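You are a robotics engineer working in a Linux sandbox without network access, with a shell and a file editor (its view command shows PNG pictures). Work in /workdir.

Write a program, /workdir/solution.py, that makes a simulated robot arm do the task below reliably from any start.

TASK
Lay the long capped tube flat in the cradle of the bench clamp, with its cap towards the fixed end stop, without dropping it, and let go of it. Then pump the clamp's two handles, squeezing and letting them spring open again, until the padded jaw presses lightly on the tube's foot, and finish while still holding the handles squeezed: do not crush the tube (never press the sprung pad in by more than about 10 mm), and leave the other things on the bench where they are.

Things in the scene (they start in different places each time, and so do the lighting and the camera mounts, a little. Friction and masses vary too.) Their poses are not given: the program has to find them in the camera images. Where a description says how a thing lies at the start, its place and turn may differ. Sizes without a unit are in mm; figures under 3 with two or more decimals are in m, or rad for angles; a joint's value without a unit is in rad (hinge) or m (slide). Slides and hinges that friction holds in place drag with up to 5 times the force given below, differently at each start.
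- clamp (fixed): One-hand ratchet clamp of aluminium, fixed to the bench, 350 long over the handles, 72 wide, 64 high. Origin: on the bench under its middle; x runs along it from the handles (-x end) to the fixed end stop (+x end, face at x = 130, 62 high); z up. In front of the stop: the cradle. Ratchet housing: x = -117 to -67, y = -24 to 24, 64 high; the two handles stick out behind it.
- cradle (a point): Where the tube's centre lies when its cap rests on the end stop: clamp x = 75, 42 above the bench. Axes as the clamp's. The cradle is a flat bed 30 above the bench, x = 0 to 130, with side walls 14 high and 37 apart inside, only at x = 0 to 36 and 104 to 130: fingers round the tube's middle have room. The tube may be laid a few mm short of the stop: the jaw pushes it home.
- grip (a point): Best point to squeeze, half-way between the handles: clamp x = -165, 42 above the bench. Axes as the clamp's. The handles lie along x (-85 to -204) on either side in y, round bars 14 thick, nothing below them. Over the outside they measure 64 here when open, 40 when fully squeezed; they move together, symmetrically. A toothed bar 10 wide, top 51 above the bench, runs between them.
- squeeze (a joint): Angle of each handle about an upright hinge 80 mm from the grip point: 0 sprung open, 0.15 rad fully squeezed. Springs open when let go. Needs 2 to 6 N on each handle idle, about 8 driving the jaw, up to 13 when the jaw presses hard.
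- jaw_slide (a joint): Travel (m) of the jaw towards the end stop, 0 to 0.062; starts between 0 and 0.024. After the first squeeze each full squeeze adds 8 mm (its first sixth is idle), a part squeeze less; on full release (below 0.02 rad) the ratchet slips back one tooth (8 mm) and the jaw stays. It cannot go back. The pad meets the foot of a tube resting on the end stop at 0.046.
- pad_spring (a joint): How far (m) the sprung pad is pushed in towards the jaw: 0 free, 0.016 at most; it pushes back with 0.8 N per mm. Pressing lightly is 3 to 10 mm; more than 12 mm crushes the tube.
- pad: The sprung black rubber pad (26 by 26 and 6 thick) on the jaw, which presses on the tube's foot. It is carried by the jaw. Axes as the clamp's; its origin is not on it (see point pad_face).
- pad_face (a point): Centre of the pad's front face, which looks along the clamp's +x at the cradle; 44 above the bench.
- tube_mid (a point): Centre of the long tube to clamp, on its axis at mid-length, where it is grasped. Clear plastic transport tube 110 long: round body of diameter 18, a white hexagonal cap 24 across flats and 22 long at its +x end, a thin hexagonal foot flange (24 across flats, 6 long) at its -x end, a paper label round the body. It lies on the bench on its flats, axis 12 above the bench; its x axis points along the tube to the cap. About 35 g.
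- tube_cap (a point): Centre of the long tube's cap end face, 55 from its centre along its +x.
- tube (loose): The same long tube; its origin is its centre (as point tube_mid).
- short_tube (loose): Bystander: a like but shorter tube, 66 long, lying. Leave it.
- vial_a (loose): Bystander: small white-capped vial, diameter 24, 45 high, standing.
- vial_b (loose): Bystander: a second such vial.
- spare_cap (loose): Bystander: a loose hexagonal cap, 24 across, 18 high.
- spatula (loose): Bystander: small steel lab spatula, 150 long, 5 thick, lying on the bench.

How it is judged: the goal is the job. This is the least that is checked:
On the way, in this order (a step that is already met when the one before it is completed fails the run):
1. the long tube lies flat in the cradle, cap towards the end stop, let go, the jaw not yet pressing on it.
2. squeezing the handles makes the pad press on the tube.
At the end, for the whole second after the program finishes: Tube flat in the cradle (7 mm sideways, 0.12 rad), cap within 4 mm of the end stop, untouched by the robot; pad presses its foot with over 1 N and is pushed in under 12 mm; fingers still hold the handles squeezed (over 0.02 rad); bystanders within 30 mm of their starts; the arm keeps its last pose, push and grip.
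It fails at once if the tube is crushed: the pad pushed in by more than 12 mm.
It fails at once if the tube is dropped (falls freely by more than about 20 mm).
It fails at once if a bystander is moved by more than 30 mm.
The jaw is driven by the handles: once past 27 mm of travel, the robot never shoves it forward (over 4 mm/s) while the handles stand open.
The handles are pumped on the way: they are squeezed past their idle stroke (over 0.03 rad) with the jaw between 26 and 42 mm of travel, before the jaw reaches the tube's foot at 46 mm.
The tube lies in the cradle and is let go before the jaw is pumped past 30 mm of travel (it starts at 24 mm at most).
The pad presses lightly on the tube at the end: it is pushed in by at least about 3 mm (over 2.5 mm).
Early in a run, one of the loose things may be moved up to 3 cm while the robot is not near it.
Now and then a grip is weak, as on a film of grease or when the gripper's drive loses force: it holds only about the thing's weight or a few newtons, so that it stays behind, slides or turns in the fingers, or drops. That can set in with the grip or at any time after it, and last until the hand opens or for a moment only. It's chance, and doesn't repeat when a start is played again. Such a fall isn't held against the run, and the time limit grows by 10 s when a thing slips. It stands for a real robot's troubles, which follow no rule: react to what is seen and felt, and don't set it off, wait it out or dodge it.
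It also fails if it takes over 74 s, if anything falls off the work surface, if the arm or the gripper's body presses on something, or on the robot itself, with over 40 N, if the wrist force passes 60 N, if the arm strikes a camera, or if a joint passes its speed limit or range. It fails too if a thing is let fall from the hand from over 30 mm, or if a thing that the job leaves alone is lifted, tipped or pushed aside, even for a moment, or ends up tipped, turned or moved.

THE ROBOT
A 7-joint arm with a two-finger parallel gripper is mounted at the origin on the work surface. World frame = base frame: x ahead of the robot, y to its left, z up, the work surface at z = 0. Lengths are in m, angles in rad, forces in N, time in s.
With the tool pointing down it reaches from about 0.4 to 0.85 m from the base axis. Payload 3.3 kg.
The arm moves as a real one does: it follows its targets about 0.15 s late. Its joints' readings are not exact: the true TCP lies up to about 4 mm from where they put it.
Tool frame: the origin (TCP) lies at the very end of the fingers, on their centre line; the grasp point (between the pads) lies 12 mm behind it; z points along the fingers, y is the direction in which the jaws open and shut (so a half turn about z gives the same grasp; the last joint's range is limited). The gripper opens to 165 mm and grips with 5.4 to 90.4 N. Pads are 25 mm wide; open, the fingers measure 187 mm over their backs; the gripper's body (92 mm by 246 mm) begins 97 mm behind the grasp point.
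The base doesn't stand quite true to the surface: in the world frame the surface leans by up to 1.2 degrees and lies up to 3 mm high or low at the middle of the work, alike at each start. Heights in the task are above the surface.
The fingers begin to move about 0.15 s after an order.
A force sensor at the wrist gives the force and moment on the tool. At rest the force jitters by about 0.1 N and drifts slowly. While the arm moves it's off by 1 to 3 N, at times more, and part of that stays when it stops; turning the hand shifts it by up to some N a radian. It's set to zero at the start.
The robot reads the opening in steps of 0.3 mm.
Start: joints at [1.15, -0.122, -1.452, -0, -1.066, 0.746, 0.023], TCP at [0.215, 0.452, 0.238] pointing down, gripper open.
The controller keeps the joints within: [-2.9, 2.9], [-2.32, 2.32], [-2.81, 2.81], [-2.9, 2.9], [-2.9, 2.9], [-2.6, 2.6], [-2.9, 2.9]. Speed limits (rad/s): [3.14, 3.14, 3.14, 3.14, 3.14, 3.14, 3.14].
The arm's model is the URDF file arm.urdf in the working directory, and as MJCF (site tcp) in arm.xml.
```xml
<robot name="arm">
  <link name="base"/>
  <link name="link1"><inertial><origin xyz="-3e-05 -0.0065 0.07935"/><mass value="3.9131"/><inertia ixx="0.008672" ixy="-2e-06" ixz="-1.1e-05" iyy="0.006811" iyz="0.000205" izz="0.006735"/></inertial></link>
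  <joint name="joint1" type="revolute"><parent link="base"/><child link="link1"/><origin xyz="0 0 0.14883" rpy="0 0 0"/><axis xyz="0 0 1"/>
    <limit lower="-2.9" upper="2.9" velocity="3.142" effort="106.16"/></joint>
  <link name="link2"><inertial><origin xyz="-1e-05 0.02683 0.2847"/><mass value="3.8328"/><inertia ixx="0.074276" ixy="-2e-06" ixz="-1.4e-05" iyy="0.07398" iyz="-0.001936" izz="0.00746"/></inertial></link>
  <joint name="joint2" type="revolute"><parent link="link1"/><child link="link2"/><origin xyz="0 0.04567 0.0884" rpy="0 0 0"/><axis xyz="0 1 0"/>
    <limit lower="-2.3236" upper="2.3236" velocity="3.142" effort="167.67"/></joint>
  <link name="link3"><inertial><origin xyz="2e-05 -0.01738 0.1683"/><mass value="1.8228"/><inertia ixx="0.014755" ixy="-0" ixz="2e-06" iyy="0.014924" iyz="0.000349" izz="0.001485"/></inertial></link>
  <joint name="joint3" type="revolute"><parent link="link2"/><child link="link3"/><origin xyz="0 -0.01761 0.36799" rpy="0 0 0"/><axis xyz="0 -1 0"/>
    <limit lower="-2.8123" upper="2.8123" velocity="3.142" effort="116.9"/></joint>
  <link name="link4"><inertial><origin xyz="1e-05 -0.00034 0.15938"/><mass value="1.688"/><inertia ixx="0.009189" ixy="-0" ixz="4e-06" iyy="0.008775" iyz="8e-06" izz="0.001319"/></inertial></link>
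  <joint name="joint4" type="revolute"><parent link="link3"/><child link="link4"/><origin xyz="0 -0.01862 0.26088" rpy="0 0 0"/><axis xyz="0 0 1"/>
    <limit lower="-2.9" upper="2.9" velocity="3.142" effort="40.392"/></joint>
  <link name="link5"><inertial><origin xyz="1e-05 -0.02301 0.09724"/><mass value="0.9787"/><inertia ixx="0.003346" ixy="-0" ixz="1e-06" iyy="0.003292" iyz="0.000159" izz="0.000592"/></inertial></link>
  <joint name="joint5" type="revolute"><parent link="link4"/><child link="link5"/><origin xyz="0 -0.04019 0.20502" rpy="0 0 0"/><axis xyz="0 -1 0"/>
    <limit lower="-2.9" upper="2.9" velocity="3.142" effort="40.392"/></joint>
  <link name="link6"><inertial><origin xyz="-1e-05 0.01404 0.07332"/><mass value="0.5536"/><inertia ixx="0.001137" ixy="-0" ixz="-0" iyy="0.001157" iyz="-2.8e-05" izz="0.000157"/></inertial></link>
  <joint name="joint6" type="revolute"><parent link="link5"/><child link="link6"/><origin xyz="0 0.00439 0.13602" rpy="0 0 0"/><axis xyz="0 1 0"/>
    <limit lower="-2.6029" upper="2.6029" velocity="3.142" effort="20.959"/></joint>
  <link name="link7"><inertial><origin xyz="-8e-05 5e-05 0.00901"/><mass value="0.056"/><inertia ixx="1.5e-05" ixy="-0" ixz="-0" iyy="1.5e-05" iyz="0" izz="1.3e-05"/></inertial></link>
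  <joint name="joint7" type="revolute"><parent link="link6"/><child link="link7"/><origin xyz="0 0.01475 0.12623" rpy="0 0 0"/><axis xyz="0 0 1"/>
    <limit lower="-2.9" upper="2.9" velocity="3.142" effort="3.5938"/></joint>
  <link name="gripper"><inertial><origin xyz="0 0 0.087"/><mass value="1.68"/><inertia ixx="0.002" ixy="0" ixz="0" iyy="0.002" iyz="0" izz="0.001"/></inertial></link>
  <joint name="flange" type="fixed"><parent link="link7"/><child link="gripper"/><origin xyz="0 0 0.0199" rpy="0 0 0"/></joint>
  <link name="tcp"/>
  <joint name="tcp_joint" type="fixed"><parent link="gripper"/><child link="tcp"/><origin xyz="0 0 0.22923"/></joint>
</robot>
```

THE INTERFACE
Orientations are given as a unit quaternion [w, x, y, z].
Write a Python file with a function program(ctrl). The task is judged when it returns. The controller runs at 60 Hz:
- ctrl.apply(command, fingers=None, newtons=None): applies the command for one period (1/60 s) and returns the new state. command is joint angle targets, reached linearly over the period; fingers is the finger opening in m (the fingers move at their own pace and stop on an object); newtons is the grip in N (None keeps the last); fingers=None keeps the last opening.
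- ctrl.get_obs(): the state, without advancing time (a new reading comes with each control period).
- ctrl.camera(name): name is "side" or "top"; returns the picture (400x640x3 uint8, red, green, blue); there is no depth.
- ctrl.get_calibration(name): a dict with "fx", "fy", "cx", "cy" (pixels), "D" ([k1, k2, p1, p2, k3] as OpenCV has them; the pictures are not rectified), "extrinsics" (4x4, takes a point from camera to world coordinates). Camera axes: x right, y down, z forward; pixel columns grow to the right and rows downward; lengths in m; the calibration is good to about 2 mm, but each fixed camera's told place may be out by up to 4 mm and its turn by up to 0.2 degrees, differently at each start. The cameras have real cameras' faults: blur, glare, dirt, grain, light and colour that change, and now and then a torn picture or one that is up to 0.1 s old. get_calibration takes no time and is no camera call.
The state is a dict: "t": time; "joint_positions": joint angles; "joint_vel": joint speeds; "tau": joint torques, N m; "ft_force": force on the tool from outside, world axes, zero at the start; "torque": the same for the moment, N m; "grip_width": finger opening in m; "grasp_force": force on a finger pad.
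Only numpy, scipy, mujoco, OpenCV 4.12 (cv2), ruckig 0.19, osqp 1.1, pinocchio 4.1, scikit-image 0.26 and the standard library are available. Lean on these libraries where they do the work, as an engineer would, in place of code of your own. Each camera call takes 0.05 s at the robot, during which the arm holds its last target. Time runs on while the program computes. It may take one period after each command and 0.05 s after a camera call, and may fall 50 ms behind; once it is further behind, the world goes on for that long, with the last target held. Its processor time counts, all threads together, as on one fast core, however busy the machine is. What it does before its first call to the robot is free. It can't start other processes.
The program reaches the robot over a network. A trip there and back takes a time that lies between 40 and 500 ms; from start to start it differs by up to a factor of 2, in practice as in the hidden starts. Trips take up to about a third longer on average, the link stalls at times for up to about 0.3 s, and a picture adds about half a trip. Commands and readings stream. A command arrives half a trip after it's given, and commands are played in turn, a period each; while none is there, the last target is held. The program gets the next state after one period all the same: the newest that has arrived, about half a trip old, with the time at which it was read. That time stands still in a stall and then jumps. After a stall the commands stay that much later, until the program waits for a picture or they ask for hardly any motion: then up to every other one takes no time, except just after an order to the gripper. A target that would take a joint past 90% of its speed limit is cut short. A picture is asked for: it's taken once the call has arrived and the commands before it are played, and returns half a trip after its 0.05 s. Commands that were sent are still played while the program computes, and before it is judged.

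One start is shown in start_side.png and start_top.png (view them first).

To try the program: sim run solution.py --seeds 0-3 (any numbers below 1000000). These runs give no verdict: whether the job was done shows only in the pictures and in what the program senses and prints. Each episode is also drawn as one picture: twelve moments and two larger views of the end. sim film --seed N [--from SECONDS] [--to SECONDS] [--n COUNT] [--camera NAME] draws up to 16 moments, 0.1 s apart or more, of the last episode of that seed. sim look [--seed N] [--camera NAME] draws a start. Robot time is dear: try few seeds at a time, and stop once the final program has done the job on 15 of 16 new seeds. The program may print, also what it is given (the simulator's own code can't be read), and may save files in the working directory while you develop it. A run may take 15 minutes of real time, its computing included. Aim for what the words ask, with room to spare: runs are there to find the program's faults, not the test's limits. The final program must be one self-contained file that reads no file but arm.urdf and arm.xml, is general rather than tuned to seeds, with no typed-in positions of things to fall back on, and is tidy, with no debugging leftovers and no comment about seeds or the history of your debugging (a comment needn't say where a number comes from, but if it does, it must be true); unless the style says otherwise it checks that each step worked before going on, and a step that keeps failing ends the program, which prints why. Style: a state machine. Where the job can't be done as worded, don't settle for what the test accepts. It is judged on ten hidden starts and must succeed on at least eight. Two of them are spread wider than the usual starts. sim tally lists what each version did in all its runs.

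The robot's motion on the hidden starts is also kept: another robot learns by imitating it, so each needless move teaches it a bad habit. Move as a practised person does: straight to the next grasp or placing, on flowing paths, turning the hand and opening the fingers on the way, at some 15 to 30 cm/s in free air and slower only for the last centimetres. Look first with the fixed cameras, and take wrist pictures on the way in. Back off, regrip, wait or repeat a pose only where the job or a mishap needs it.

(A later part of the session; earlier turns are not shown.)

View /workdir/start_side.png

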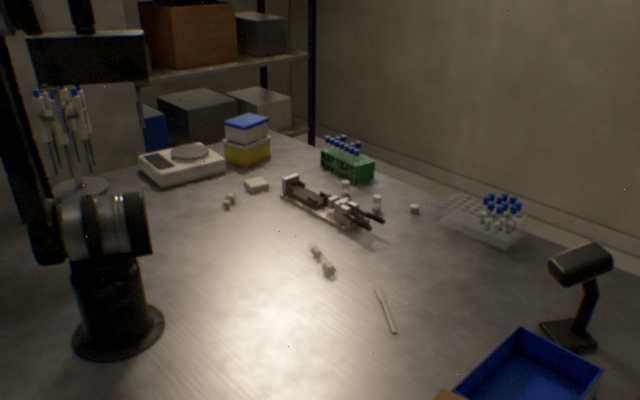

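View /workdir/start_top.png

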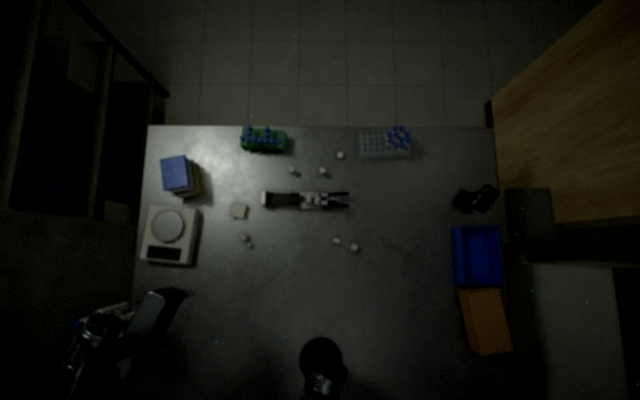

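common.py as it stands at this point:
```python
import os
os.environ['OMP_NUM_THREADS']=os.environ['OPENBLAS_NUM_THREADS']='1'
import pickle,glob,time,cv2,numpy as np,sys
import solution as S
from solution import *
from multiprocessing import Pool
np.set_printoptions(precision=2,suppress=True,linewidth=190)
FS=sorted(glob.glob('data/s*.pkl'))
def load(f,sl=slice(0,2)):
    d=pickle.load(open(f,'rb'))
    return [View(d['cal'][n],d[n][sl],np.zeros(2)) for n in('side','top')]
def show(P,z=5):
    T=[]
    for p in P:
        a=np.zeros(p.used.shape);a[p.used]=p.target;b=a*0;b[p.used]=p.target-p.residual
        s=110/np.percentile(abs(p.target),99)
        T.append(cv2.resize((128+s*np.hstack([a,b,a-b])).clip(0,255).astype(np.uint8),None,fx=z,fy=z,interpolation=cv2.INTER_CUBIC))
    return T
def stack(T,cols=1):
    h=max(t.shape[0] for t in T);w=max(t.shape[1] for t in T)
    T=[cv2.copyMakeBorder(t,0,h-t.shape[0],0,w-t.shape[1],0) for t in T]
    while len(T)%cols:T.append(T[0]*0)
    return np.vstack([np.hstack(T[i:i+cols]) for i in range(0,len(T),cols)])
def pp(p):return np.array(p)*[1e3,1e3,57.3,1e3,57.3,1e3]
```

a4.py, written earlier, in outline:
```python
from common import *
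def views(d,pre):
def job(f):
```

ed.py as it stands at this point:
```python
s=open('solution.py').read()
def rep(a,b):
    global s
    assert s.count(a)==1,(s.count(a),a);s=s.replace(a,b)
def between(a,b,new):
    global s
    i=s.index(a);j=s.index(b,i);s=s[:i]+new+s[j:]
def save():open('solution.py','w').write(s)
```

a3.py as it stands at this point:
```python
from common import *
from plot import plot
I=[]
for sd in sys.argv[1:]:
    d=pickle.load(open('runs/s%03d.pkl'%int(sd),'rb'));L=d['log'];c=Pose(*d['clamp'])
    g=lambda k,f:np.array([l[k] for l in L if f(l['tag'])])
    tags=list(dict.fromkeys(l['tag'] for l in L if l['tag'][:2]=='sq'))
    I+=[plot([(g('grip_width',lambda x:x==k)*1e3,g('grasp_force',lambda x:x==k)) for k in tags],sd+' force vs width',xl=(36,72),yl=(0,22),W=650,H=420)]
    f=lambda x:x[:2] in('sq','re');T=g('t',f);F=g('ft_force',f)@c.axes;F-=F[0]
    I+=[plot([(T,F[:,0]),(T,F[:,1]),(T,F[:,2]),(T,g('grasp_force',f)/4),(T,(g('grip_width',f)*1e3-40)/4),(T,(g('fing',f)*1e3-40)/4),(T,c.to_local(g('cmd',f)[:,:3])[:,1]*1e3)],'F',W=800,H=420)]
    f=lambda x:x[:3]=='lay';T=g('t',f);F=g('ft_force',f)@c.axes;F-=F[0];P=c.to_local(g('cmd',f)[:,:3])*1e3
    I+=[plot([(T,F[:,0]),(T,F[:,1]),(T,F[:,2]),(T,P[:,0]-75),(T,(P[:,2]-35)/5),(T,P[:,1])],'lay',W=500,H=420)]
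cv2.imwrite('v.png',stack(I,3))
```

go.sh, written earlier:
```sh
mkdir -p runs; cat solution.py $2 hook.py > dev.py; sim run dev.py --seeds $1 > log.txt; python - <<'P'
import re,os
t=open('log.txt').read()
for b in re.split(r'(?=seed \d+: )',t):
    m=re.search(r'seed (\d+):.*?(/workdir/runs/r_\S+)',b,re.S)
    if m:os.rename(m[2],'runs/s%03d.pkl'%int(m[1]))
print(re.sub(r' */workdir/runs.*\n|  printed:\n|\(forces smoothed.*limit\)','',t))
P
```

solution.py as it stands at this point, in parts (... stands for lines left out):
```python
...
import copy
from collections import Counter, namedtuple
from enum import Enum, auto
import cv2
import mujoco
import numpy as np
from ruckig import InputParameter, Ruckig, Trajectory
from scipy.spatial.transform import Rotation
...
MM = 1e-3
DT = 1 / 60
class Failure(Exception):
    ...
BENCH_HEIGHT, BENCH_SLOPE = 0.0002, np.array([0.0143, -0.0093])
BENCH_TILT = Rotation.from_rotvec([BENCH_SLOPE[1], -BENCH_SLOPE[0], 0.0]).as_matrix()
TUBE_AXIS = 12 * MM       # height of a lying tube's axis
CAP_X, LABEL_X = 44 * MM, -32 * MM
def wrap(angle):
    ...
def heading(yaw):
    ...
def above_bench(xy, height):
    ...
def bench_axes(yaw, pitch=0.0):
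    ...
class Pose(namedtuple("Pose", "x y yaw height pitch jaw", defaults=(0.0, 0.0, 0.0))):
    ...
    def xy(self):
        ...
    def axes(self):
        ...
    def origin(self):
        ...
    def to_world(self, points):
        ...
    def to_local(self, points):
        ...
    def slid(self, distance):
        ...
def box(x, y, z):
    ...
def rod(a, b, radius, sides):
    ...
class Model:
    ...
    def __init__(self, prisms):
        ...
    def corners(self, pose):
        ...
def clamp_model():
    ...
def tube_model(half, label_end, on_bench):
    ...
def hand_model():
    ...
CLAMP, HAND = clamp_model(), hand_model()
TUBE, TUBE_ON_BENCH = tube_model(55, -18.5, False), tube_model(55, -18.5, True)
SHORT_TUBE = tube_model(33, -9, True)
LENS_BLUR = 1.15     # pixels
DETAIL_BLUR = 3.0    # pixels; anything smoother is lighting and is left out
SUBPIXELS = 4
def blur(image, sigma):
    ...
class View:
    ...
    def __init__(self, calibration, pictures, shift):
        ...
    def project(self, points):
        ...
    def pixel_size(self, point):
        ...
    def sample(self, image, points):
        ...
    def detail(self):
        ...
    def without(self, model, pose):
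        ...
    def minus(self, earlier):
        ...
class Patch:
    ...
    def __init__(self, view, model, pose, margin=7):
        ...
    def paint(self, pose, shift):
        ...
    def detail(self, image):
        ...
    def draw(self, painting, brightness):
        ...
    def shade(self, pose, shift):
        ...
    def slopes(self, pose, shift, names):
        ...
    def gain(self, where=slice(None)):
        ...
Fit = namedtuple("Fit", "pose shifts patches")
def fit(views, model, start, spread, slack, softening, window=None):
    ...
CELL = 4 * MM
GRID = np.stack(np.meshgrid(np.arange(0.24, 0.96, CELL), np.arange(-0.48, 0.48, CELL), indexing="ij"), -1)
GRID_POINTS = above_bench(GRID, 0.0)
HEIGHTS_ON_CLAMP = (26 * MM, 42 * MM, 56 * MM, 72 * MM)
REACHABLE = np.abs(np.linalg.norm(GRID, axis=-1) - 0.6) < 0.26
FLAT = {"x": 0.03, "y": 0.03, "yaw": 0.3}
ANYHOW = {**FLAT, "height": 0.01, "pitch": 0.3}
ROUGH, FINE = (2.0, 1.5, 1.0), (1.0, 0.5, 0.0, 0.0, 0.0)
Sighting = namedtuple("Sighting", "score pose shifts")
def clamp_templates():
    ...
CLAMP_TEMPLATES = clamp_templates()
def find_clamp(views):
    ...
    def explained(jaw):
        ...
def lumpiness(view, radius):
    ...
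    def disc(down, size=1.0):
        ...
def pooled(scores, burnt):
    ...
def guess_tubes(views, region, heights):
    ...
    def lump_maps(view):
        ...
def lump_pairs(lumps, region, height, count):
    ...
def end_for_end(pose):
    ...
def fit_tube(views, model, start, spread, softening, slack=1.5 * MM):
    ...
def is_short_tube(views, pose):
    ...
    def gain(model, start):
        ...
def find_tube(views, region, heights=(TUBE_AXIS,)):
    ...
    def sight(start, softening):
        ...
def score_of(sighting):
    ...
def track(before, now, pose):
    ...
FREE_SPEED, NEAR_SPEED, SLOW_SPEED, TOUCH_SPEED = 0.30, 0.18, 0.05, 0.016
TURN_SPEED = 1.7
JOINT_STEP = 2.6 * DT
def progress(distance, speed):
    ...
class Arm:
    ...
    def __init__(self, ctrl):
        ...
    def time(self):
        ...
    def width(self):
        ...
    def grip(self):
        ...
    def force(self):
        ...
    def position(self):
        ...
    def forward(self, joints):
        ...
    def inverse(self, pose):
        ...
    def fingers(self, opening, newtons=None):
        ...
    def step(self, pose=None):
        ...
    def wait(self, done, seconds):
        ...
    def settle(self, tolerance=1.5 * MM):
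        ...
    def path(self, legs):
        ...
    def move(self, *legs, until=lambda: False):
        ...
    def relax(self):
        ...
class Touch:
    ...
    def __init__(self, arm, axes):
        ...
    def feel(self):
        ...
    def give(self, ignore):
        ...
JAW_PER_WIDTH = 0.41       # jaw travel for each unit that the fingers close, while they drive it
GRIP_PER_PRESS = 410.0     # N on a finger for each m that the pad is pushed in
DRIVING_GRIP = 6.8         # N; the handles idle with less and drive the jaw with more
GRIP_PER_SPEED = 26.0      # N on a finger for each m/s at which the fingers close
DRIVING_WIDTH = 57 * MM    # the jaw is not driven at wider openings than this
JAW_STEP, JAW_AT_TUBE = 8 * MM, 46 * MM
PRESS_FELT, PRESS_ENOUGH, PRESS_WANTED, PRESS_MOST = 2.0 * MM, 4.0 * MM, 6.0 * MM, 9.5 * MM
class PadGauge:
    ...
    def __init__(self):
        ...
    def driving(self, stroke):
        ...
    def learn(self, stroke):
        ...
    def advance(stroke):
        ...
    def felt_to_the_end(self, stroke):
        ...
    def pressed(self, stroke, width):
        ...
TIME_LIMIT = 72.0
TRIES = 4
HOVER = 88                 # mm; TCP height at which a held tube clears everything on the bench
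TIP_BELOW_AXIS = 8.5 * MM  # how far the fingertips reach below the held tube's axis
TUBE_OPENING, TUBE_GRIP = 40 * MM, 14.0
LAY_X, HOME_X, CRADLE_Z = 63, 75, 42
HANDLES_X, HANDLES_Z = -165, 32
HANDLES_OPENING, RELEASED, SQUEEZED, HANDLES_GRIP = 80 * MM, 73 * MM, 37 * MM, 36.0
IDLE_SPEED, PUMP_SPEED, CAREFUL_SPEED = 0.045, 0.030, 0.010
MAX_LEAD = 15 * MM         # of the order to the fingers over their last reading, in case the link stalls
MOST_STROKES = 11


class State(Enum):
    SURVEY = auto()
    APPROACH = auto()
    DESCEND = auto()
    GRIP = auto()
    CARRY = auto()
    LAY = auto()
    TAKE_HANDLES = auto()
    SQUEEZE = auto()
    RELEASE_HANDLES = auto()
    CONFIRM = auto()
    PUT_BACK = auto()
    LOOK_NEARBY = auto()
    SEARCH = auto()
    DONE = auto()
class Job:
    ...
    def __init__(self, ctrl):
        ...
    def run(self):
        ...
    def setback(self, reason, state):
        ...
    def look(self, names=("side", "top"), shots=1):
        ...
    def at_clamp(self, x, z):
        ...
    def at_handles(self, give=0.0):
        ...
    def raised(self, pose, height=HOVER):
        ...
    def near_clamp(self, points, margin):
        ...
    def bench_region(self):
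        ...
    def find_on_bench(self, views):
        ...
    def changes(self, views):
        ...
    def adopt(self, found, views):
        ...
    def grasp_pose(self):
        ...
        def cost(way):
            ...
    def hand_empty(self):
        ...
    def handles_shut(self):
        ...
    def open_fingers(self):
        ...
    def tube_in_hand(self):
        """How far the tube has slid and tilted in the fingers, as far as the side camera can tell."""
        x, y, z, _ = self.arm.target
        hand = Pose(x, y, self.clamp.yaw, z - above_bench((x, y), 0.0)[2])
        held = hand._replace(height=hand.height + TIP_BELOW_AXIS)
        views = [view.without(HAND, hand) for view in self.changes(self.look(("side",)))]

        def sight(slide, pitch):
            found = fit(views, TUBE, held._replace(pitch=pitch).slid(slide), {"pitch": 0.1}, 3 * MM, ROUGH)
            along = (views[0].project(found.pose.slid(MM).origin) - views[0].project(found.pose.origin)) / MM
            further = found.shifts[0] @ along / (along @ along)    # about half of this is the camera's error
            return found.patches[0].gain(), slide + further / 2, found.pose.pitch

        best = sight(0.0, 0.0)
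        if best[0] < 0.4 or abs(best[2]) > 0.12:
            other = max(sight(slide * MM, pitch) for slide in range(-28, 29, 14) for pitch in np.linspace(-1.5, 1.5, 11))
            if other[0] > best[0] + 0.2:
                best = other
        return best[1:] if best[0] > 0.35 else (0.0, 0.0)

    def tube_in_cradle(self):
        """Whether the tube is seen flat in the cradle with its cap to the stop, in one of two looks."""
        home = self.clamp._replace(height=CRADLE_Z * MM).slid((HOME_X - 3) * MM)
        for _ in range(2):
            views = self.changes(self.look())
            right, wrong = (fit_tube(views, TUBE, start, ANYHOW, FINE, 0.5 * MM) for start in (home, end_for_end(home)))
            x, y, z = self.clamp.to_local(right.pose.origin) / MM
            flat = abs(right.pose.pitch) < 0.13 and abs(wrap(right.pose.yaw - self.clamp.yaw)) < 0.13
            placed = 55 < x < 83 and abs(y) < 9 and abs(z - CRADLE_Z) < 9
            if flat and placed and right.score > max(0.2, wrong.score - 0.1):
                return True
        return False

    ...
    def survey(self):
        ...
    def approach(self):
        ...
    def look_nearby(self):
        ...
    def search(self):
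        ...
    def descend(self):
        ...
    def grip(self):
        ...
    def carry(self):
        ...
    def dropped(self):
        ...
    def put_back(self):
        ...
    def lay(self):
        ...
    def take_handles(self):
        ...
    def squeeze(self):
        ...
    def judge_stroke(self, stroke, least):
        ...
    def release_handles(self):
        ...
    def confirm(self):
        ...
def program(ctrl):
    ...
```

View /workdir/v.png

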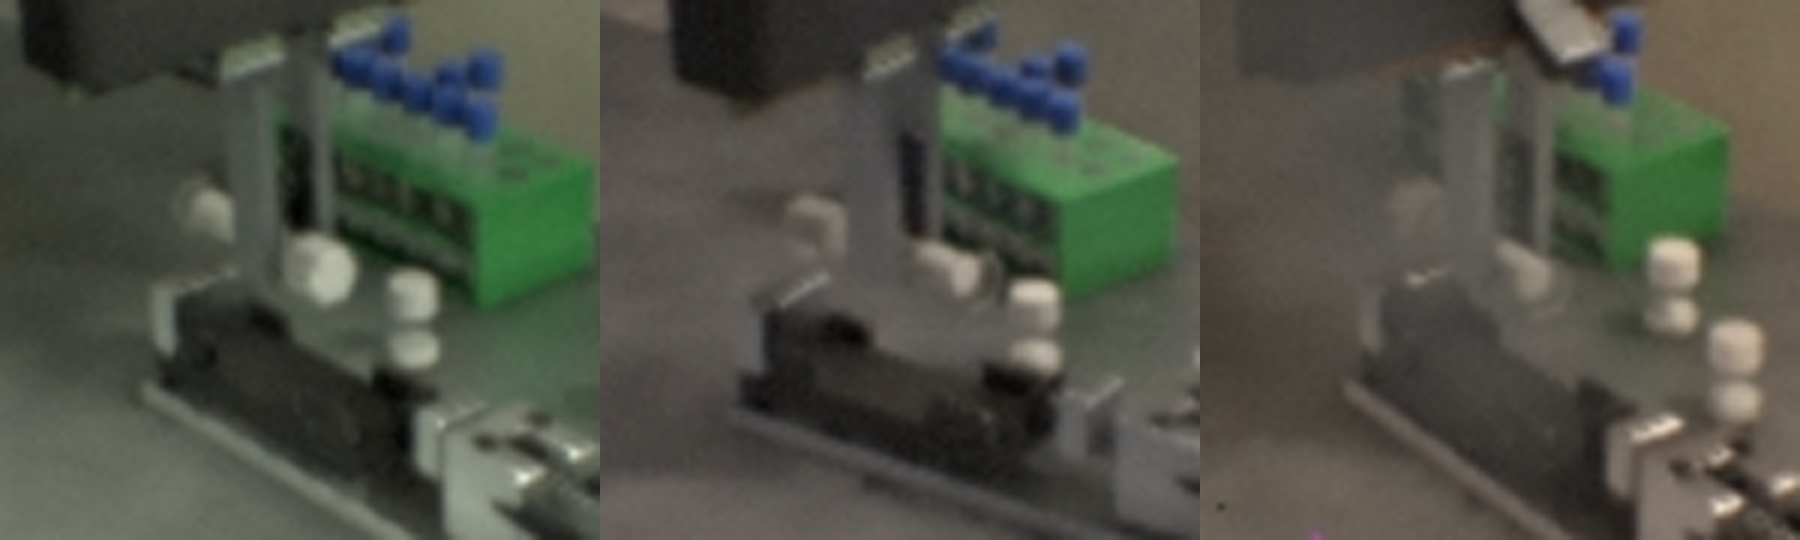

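```bash
cd /workdir; cat > a7.py <<'E'
from common import *
from a4 import views
def job(f):
    d=pickle.load(open(f,'rb'));c=Pose(*d['clamp']);V0,_=views(d,'surv')
    p=[p for p in d['pics'] if p[0][:5]=='carry'][0];x,y,z,_=p[3];v=View(d['cal']['side'],[p[2]],d['shifts']['side'])
    hand=Pose(x,y,c.yaw,z-above_bench((x,y),0.)[2]);held=hand._replace(height=hand.height+TIP_BELOW_AXIS)
    W=[v.minus(V0[0]).without(HAND,hand)]
    def sight(s,p):
        F=fit(W,TUBE,held._replace(pitch=p).slid(s),{'pitch':.1},.003,ROUGH);P=F.patches[0];return np.abs(P.target).sum()-np.abs(P.residual).sum(),P.gain(),s*1e3,F.pose.pitch
    t=time.time();st=sight(0,0);al=[sight(s*MM,p) for s in(-28,-14,0,14,28) for p in np.linspace(-1.5,1.5,11)]
    return '%s %s best %s bad %s %.1f'%(f[-7:-4],np.round(st,2),np.round(max(al),2),np.round(max(a for a in al if abs(a[2])>20 or abs(a[3])>.3),2),time.time()-t)
with Pool(4) as p:print('\n'.join(p.map(job,sorted(glob.glob('runs/s*.pkl')))))
E
python a7.py
```

```text
000 [5301.85    1.15    0.      0.01] best [5301.85    1.15    0.      0.01] bad [4227.99    0.88   28.      0.05] 0.3
001 [4256.72    1.07    0.     -0.01] best [4437.77    1.09   14.     -0.01] bad [3009.55    0.65   28.     -0.01] 0.3
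002 [1884.51    0.76    0.     -0.  ] best [1884.51    0.76    0.     -0.  ] bad [1061.39    0.36   28.      0.01] 0.3
003 [2696.27    0.71    0.     -0.04] best [2696.27    0.71    0.     -0.04] bad [2424.45    0.68   28.      0.07] 0.3
004 [2077.68    0.58    0.     -0.  ] best [2174.38    0.6    14.     -0.03] bad [1720.5     0.46   28.      0.02] 0.3
005 [3738.56    1.02    0.     -0.04] best [4212.44    1.07   14.     -0.04] bad [2846.03    0.61   28.      0.04] 0.3
006 [1096.44    0.5     0.     -0.03] best [1165.56    0.53   14.     -0.02] bad [667.39   0.34  14.    -0.45] 0.4
007 [478.37   0.32   0.    -0.02] best [540.61   0.37  14.    -0.  ] bad [266.03   0.18  28.    -0.34] 0.3
008 [8422.88    1.26    0.      0.01] best [8422.88    1.26    0.      0.01] bad [4104.55    0.46   28.      0.01] 0.3
009 [2741.69    0.74    0.      0.03] best [3295.33    0.85   14.      0.04] bad [2419.2     0.57   28.      0.09] 0.3
010 [2624.38    0.8     0.      0.07] best [2624.38    0.8     0.      0.07] bad [2489.78    0.73   28.      0.06] 0.3
011 [4145.12    0.98    0.     -0.  ] best [4156.13    0.99   14.     -0.01] bad [2473.33    0.53   28.      0.02] 0.3
012 [1274.72    0.46    0.     -0.16] best [1719.47    0.66   14.     -0.14] bad [1580.92    0.56   28.     -0.02] 0.3
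013 [1701.39    0.77    0.      0.06] best [1852.99    0.8    14.      0.06] bad [1259.91    0.49   28.     -0.  ] 0.3
014 [1905.52    0.57    0.      0.01] best [2197.79    0.66   14.      0.01] bad [1304.43    0.37   28.      0.  ] 0.3
015 [55.92  0.04  0.   -0.06] best [477.33   0.34  28.     0.  ] bad [477.33   0.34  28.     0.  ] 0.3
022 [2478.33    0.81    0.     -0.03] best [2478.33    0.81    0.     -0.03] bad [1659.54    0.5    28.      0.06] 0.3
```

```bash
cd /workdir; python - <<'E'
from ed import *
between("        def sight(slide, pitch)","    def tube_in_cradle",'''        def sight(slide, pitch):
            pose, shifts, (patch,) = fit([view], TUBE, held._replace(pitch=pitch).slid(slide), {"pitch": 0.1}, 3 * MM, ROUGH)
            along = (view.project(pose.slid(MM).origin) - view.project(pose.origin)) / MM
            further = shifts[0] @ along / (along @ along)    # about half of this is the camera's error
            explained = np.abs(patch.target).sum() - np.abs(patch.residual).sum()
            return Hold(explained, patch.gain(), slide + further / 2, pose.pitch)

        hold = sight(0.0, 0.0)
        if hold.gain < 0.45 or abs(hold.tilt) > 0.12:
            other = max(sight(slide * MM, pitch) for slide in range(-28, 29, 14) for pitch in np.linspace(-1.5, 1.5, 11))
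            if other.explained > 1.6 * hold.explained:
                hold = other
        return (hold.slide, hold.tilt) if hold.gain > 0.3 else (0.0, 0.0)

''')
rep('views = [view.without(HAND, hand) for view in self.changes(self.look(("side",)))]','view = self.changes(self.look(("side",)))[0].without(HAND, hand)')
rep('class State(Enum)','Hold = namedtuple("Hold", "explained gain slide tilt")\n\n\nclass State(Enum)')
rep('MOST_STROKES = 11\n\n\n','MOST_STROKES = 11\n\n')
save()
E
cat >> injA.py <<'E'
Job.tube_in_hand=lambda s:(0.,0.)
E
sed -i '1,6d' injB.py; head -3 injB.py
bash go.sh 17 injA.py; bash go.sh 19 injB.py;python a4.py 17 19; python a3.py 17 19
```

View /workdir/v.png

```text
_j=Job.judge_stroke
def js(s,st,least):
    if s.gauge.pressed(st,least)>.0043 and not hasattr(s,'inj2'):s.inj2=1;st=[x for x in st if x[0]>.051]
seed 17: ran (41.12 s, 2.56 s of it while the program computed)
  peaks : {'wrist_N': 22.55, 'joint_speed': 0.57}
    adopt [ -9. 158.  12.] [0.483 0.029 8.999 0.012 0.    0.   ] 0.88
    9.4 s: the tube does not go into the cradle
    adopt [ -0. 168.  12.] [ 0.474  0.038  5.876  0.012 -0.     0.   ] 0.66
    done: after 6 strokes the pad is pushed in by 6.0 mm
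    survey@0.0 approa@0.0 look_n@4.1 descen@4.1 grip@5.5 carry@5.9 [[0. 0.]] lay@8.0 put_ba@9.4 search@13.2 descen@18.8 grip@20.0 carry@20.4 [[0. 0.]] lay@22.7 take_h@24.4 [True] squeez@26.9 (0.0|-31.6) releas@28.3 squeez@28.8 (0.0|-23.6) releas@30.4 squeez@31.0 (0.0|-15.7) releas@32.6 squeez@33.3 (0.0|-7.8) releas@34.8 squeez@35.4 (0.0|0.1) releas@36.9 squeez@37.5 (6.0|7.8) confir@39.1 [True]
seed 17 drawn, picture: /workdir/pics/film_50_17.png
1 run

seed 19: ran (30.77 s, 0.69 s of it while the program computed)
  peaks : {'wrist_N': 10.55, 'joint_speed': 0.34}
    done: after 7 strokes the pad is pushed in by 7.4 mm
    survey@0.0 approa@0.0 look_n@3.7 descen@3.7 grip@5.4 carry@5.9 [[0.003 0.003]] lay@7.8 take_h@10.1 [True] squeez@12.9 (0.0|-34.1) releas@14.3 squeez@14.9 (0.0|-26.3) releas@16.9 squeez@17.6 (0.0|-18.7) releas@19.3 squeez@19.9 (0.0|-10.8) releas@21.6 squeez@22.2 (0.0|-3.1) releas@23.8 squeez@24.4 (0.0|-0.1) releas@26.1 squeez@26.7 (7.4|3.0) confir@28.8 [True]
seed 19 drawn, picture: /workdir/pics/film_51_19.png
1 run

017 jaw0 6.9 pred 8.2 first 67.0 shut 39.1 gauge [0.  1.2 1.5 6. ] seen 9.2 | stop [66.4 -0.  34.6] Fmax [ 5.8  4.9 23.5] centre -1.6
019 jaw0 6.7 pred 13.9 first 65.4 shut 39.1 gauge [2.3 0.  3.  5.8 6.1] seen 8.3 | stop [73.6  0.1 35. ] Fmax [10.4  1.   2.6] centre 1.6
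```

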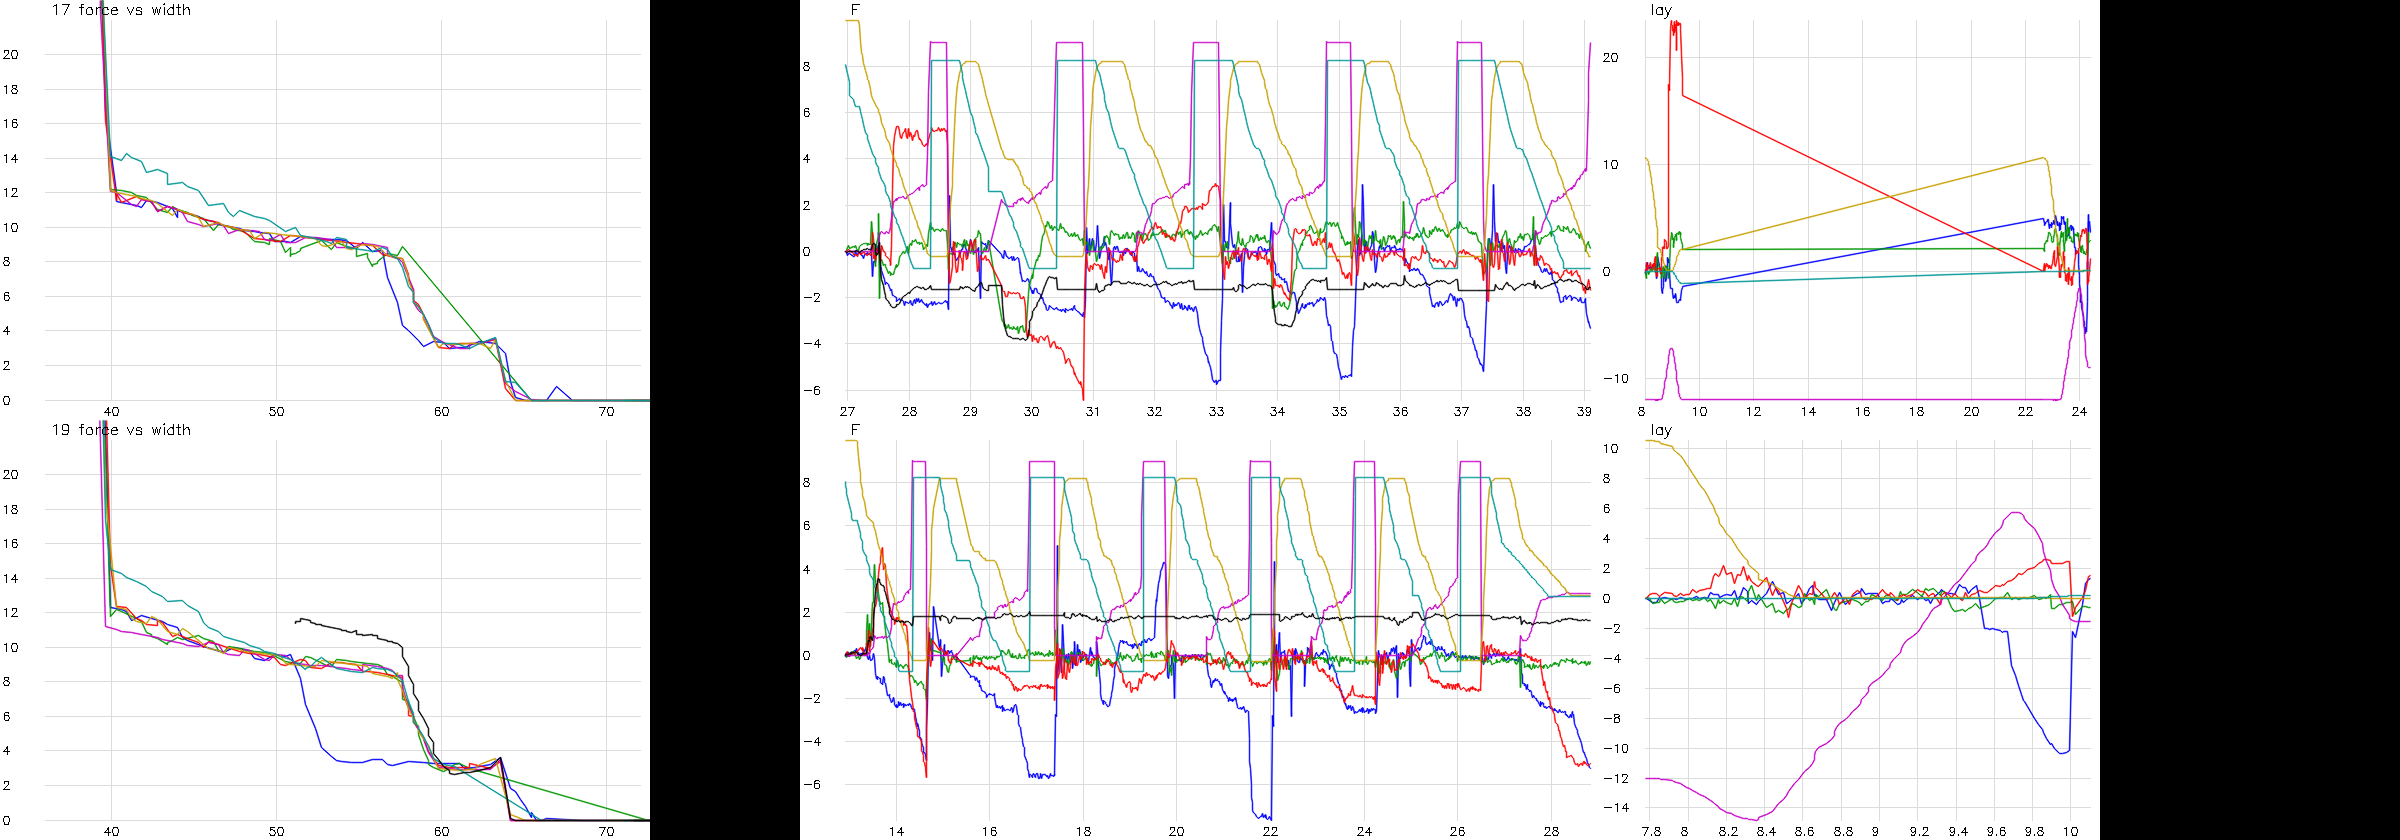

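```bash
cd /workdir; cat > a8.py <<'E'
from common import *
from a4 import views
import mujoco;m=mujoco.MjModel.from_xml_path('arm.xml');dd=mujoco.MjData(m)
def fk(q):dd.qpos[:]=q;mujoco.mj_kinematics(m,dd);return dd.site_xpos[0].copy()
def job(f):
    d=pickle.load(open(f,'rb'));L=d['log'];d['shifts']={n:np.zeros(2) for n in('side','top')}
    V0,_=views(d,'surv');C=find_clamp(V0);c=C.pose
    d['shifts']=dict(zip(('side','top'),C.shifts));V0,_=views(d,'surv');J=Job.__new__(Job);J.clamp=c
    srch=any(p[0][:6]=='search' for p in d['pics'])
    Vs=views(d,'search')[0] if srch else V0
    t=J.find_on_bench(Vs).pose
    if not srch:t=track(V0[0].without(CLAMP,c),views(d,'look_n')[0][0].without(CLAMP,c),t) or Pose(*d['tube'])
    g=t.to_local(fk([l for l in L if l['tag'][:4]=='grip'][-1]['joint_positions']))[0]*1e3
    sq=[c.to_local(fk(l['joint_positions']))[1] for l in L if l['tag'][:2]=='sq' and l['grasp_force']>8]
    cen=np.median(sq)*1e3 if sq else np.nan
    la=[l for l in L if l['tag'][:3]=='lay'];la=[l for l in la if l['tag']==la[-1]['tag']];F=np.array([l['ft_force'] for l in la])@c.axes
    i=np.argmax((F[:,0]<F[0,0]-2.2)&(np.arange(len(F))>60))
    stop=c.to_local(fk(la[i]['joint_positions']))[0]*1e3-75-g
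    return [int(f[-7:-4]),t.yaw,c.yaw,stop,cen,g,*(L[0]['joint_positions'][[0,1,3]]*1e3)]
with Pool(4) as p:R=np.array(p.map(job,sorted(glob.glob('runs/s*.pkl'))))
print(R)
A=np.c_[np.cos(R[:,1])-np.cos(R[:,2]),np.sin(R[:,1])-np.sin(R[:,2])];b=R[:,3]
for B in(A,np.c_[A,b*0+1]):
    x=np.linalg.lstsq(B,b,rcond=None)[0];print('hand offset',x,'rms before',np.sqrt((b**2).mean()),'after',(b-B@x).std())
print('centre',np.nanmean(R[:,4]),np.nanstd(R[:,4]))
E
python a8.py
```

```text
[[   0.      0.9     1.38   -0.65    2.49    0.33 1150.29 -120.16    1.58]
 [   1.      0.14    1.76   -6.27    0.37   -0.33 1150.32 -120.14    1.59]
 [   2.      1.03    1.41   -1.67    4.48    1.23 1150.3  -120.16    1.57]
 [   3.      3.85    1.61   -0.18    0.89   -0.63 1150.3  -120.16    1.55]
 [   4.      1.7     1.4     1.84   -3.76   -0.25 1150.28 -120.14    1.58]
 [   5.      5.67    1.49   -4.72   -0.08   -1.1  1150.27 -120.14    1.57]
 [   6.      0.57    1.52    1.87   -0.32   -6.98 1150.28 -120.14    1.57]
 [   7.      2.14    1.47    2.38   -2.77   -0.11 1150.29 -120.17    1.57]
 [   8.      4.62    1.68    1.34    0.3    -0.19 1150.28 -120.15    1.55]
 [   9.      4.61    1.68   -7.16    2.29   -1.7  1150.27 -120.15    1.56]
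 [  10.      3.34    1.43   -2.83   -0.26    0.25 1150.32 -120.13    1.57]
 [  11.      6.12    1.39    5.46     nan    2.11 1150.29 -120.19    1.57]
 [  12.      2.85    1.45    0.37   -2.23    0.02 1150.32 -120.14    1.57]
 [  13.      3.62    1.47   -3.84     nan   -0.62 1150.29 -120.14    1.56]
 [  14.      0.18    1.72   -7.59   -0.66    0.   1150.32 -120.14    1.59]
 [  15.      3.9     1.39   -1.85   -1.14  -16.26 1150.3  -120.14    1.55]
 [  17.      5.88    1.52   -8.96   -1.71   -0.03 1150.31 -120.16    1.54]
 [  19.      0.97    1.4    -1.71    1.76    0.12 1150.32 -120.18    1.55]
 [  22.      4.26    1.64    5.35     nan   -1.57 1150.3  -120.16    1.58]]
hand offset [-1.84  1.41] rms before 4.3292162079567955 after 3.7562979086055455
hand offset [-1.84  1.38 -0.05] rms before 4.3292162079567955 after 3.756220538040095
centre -0.022695648155024076 2.0496755032421397
```

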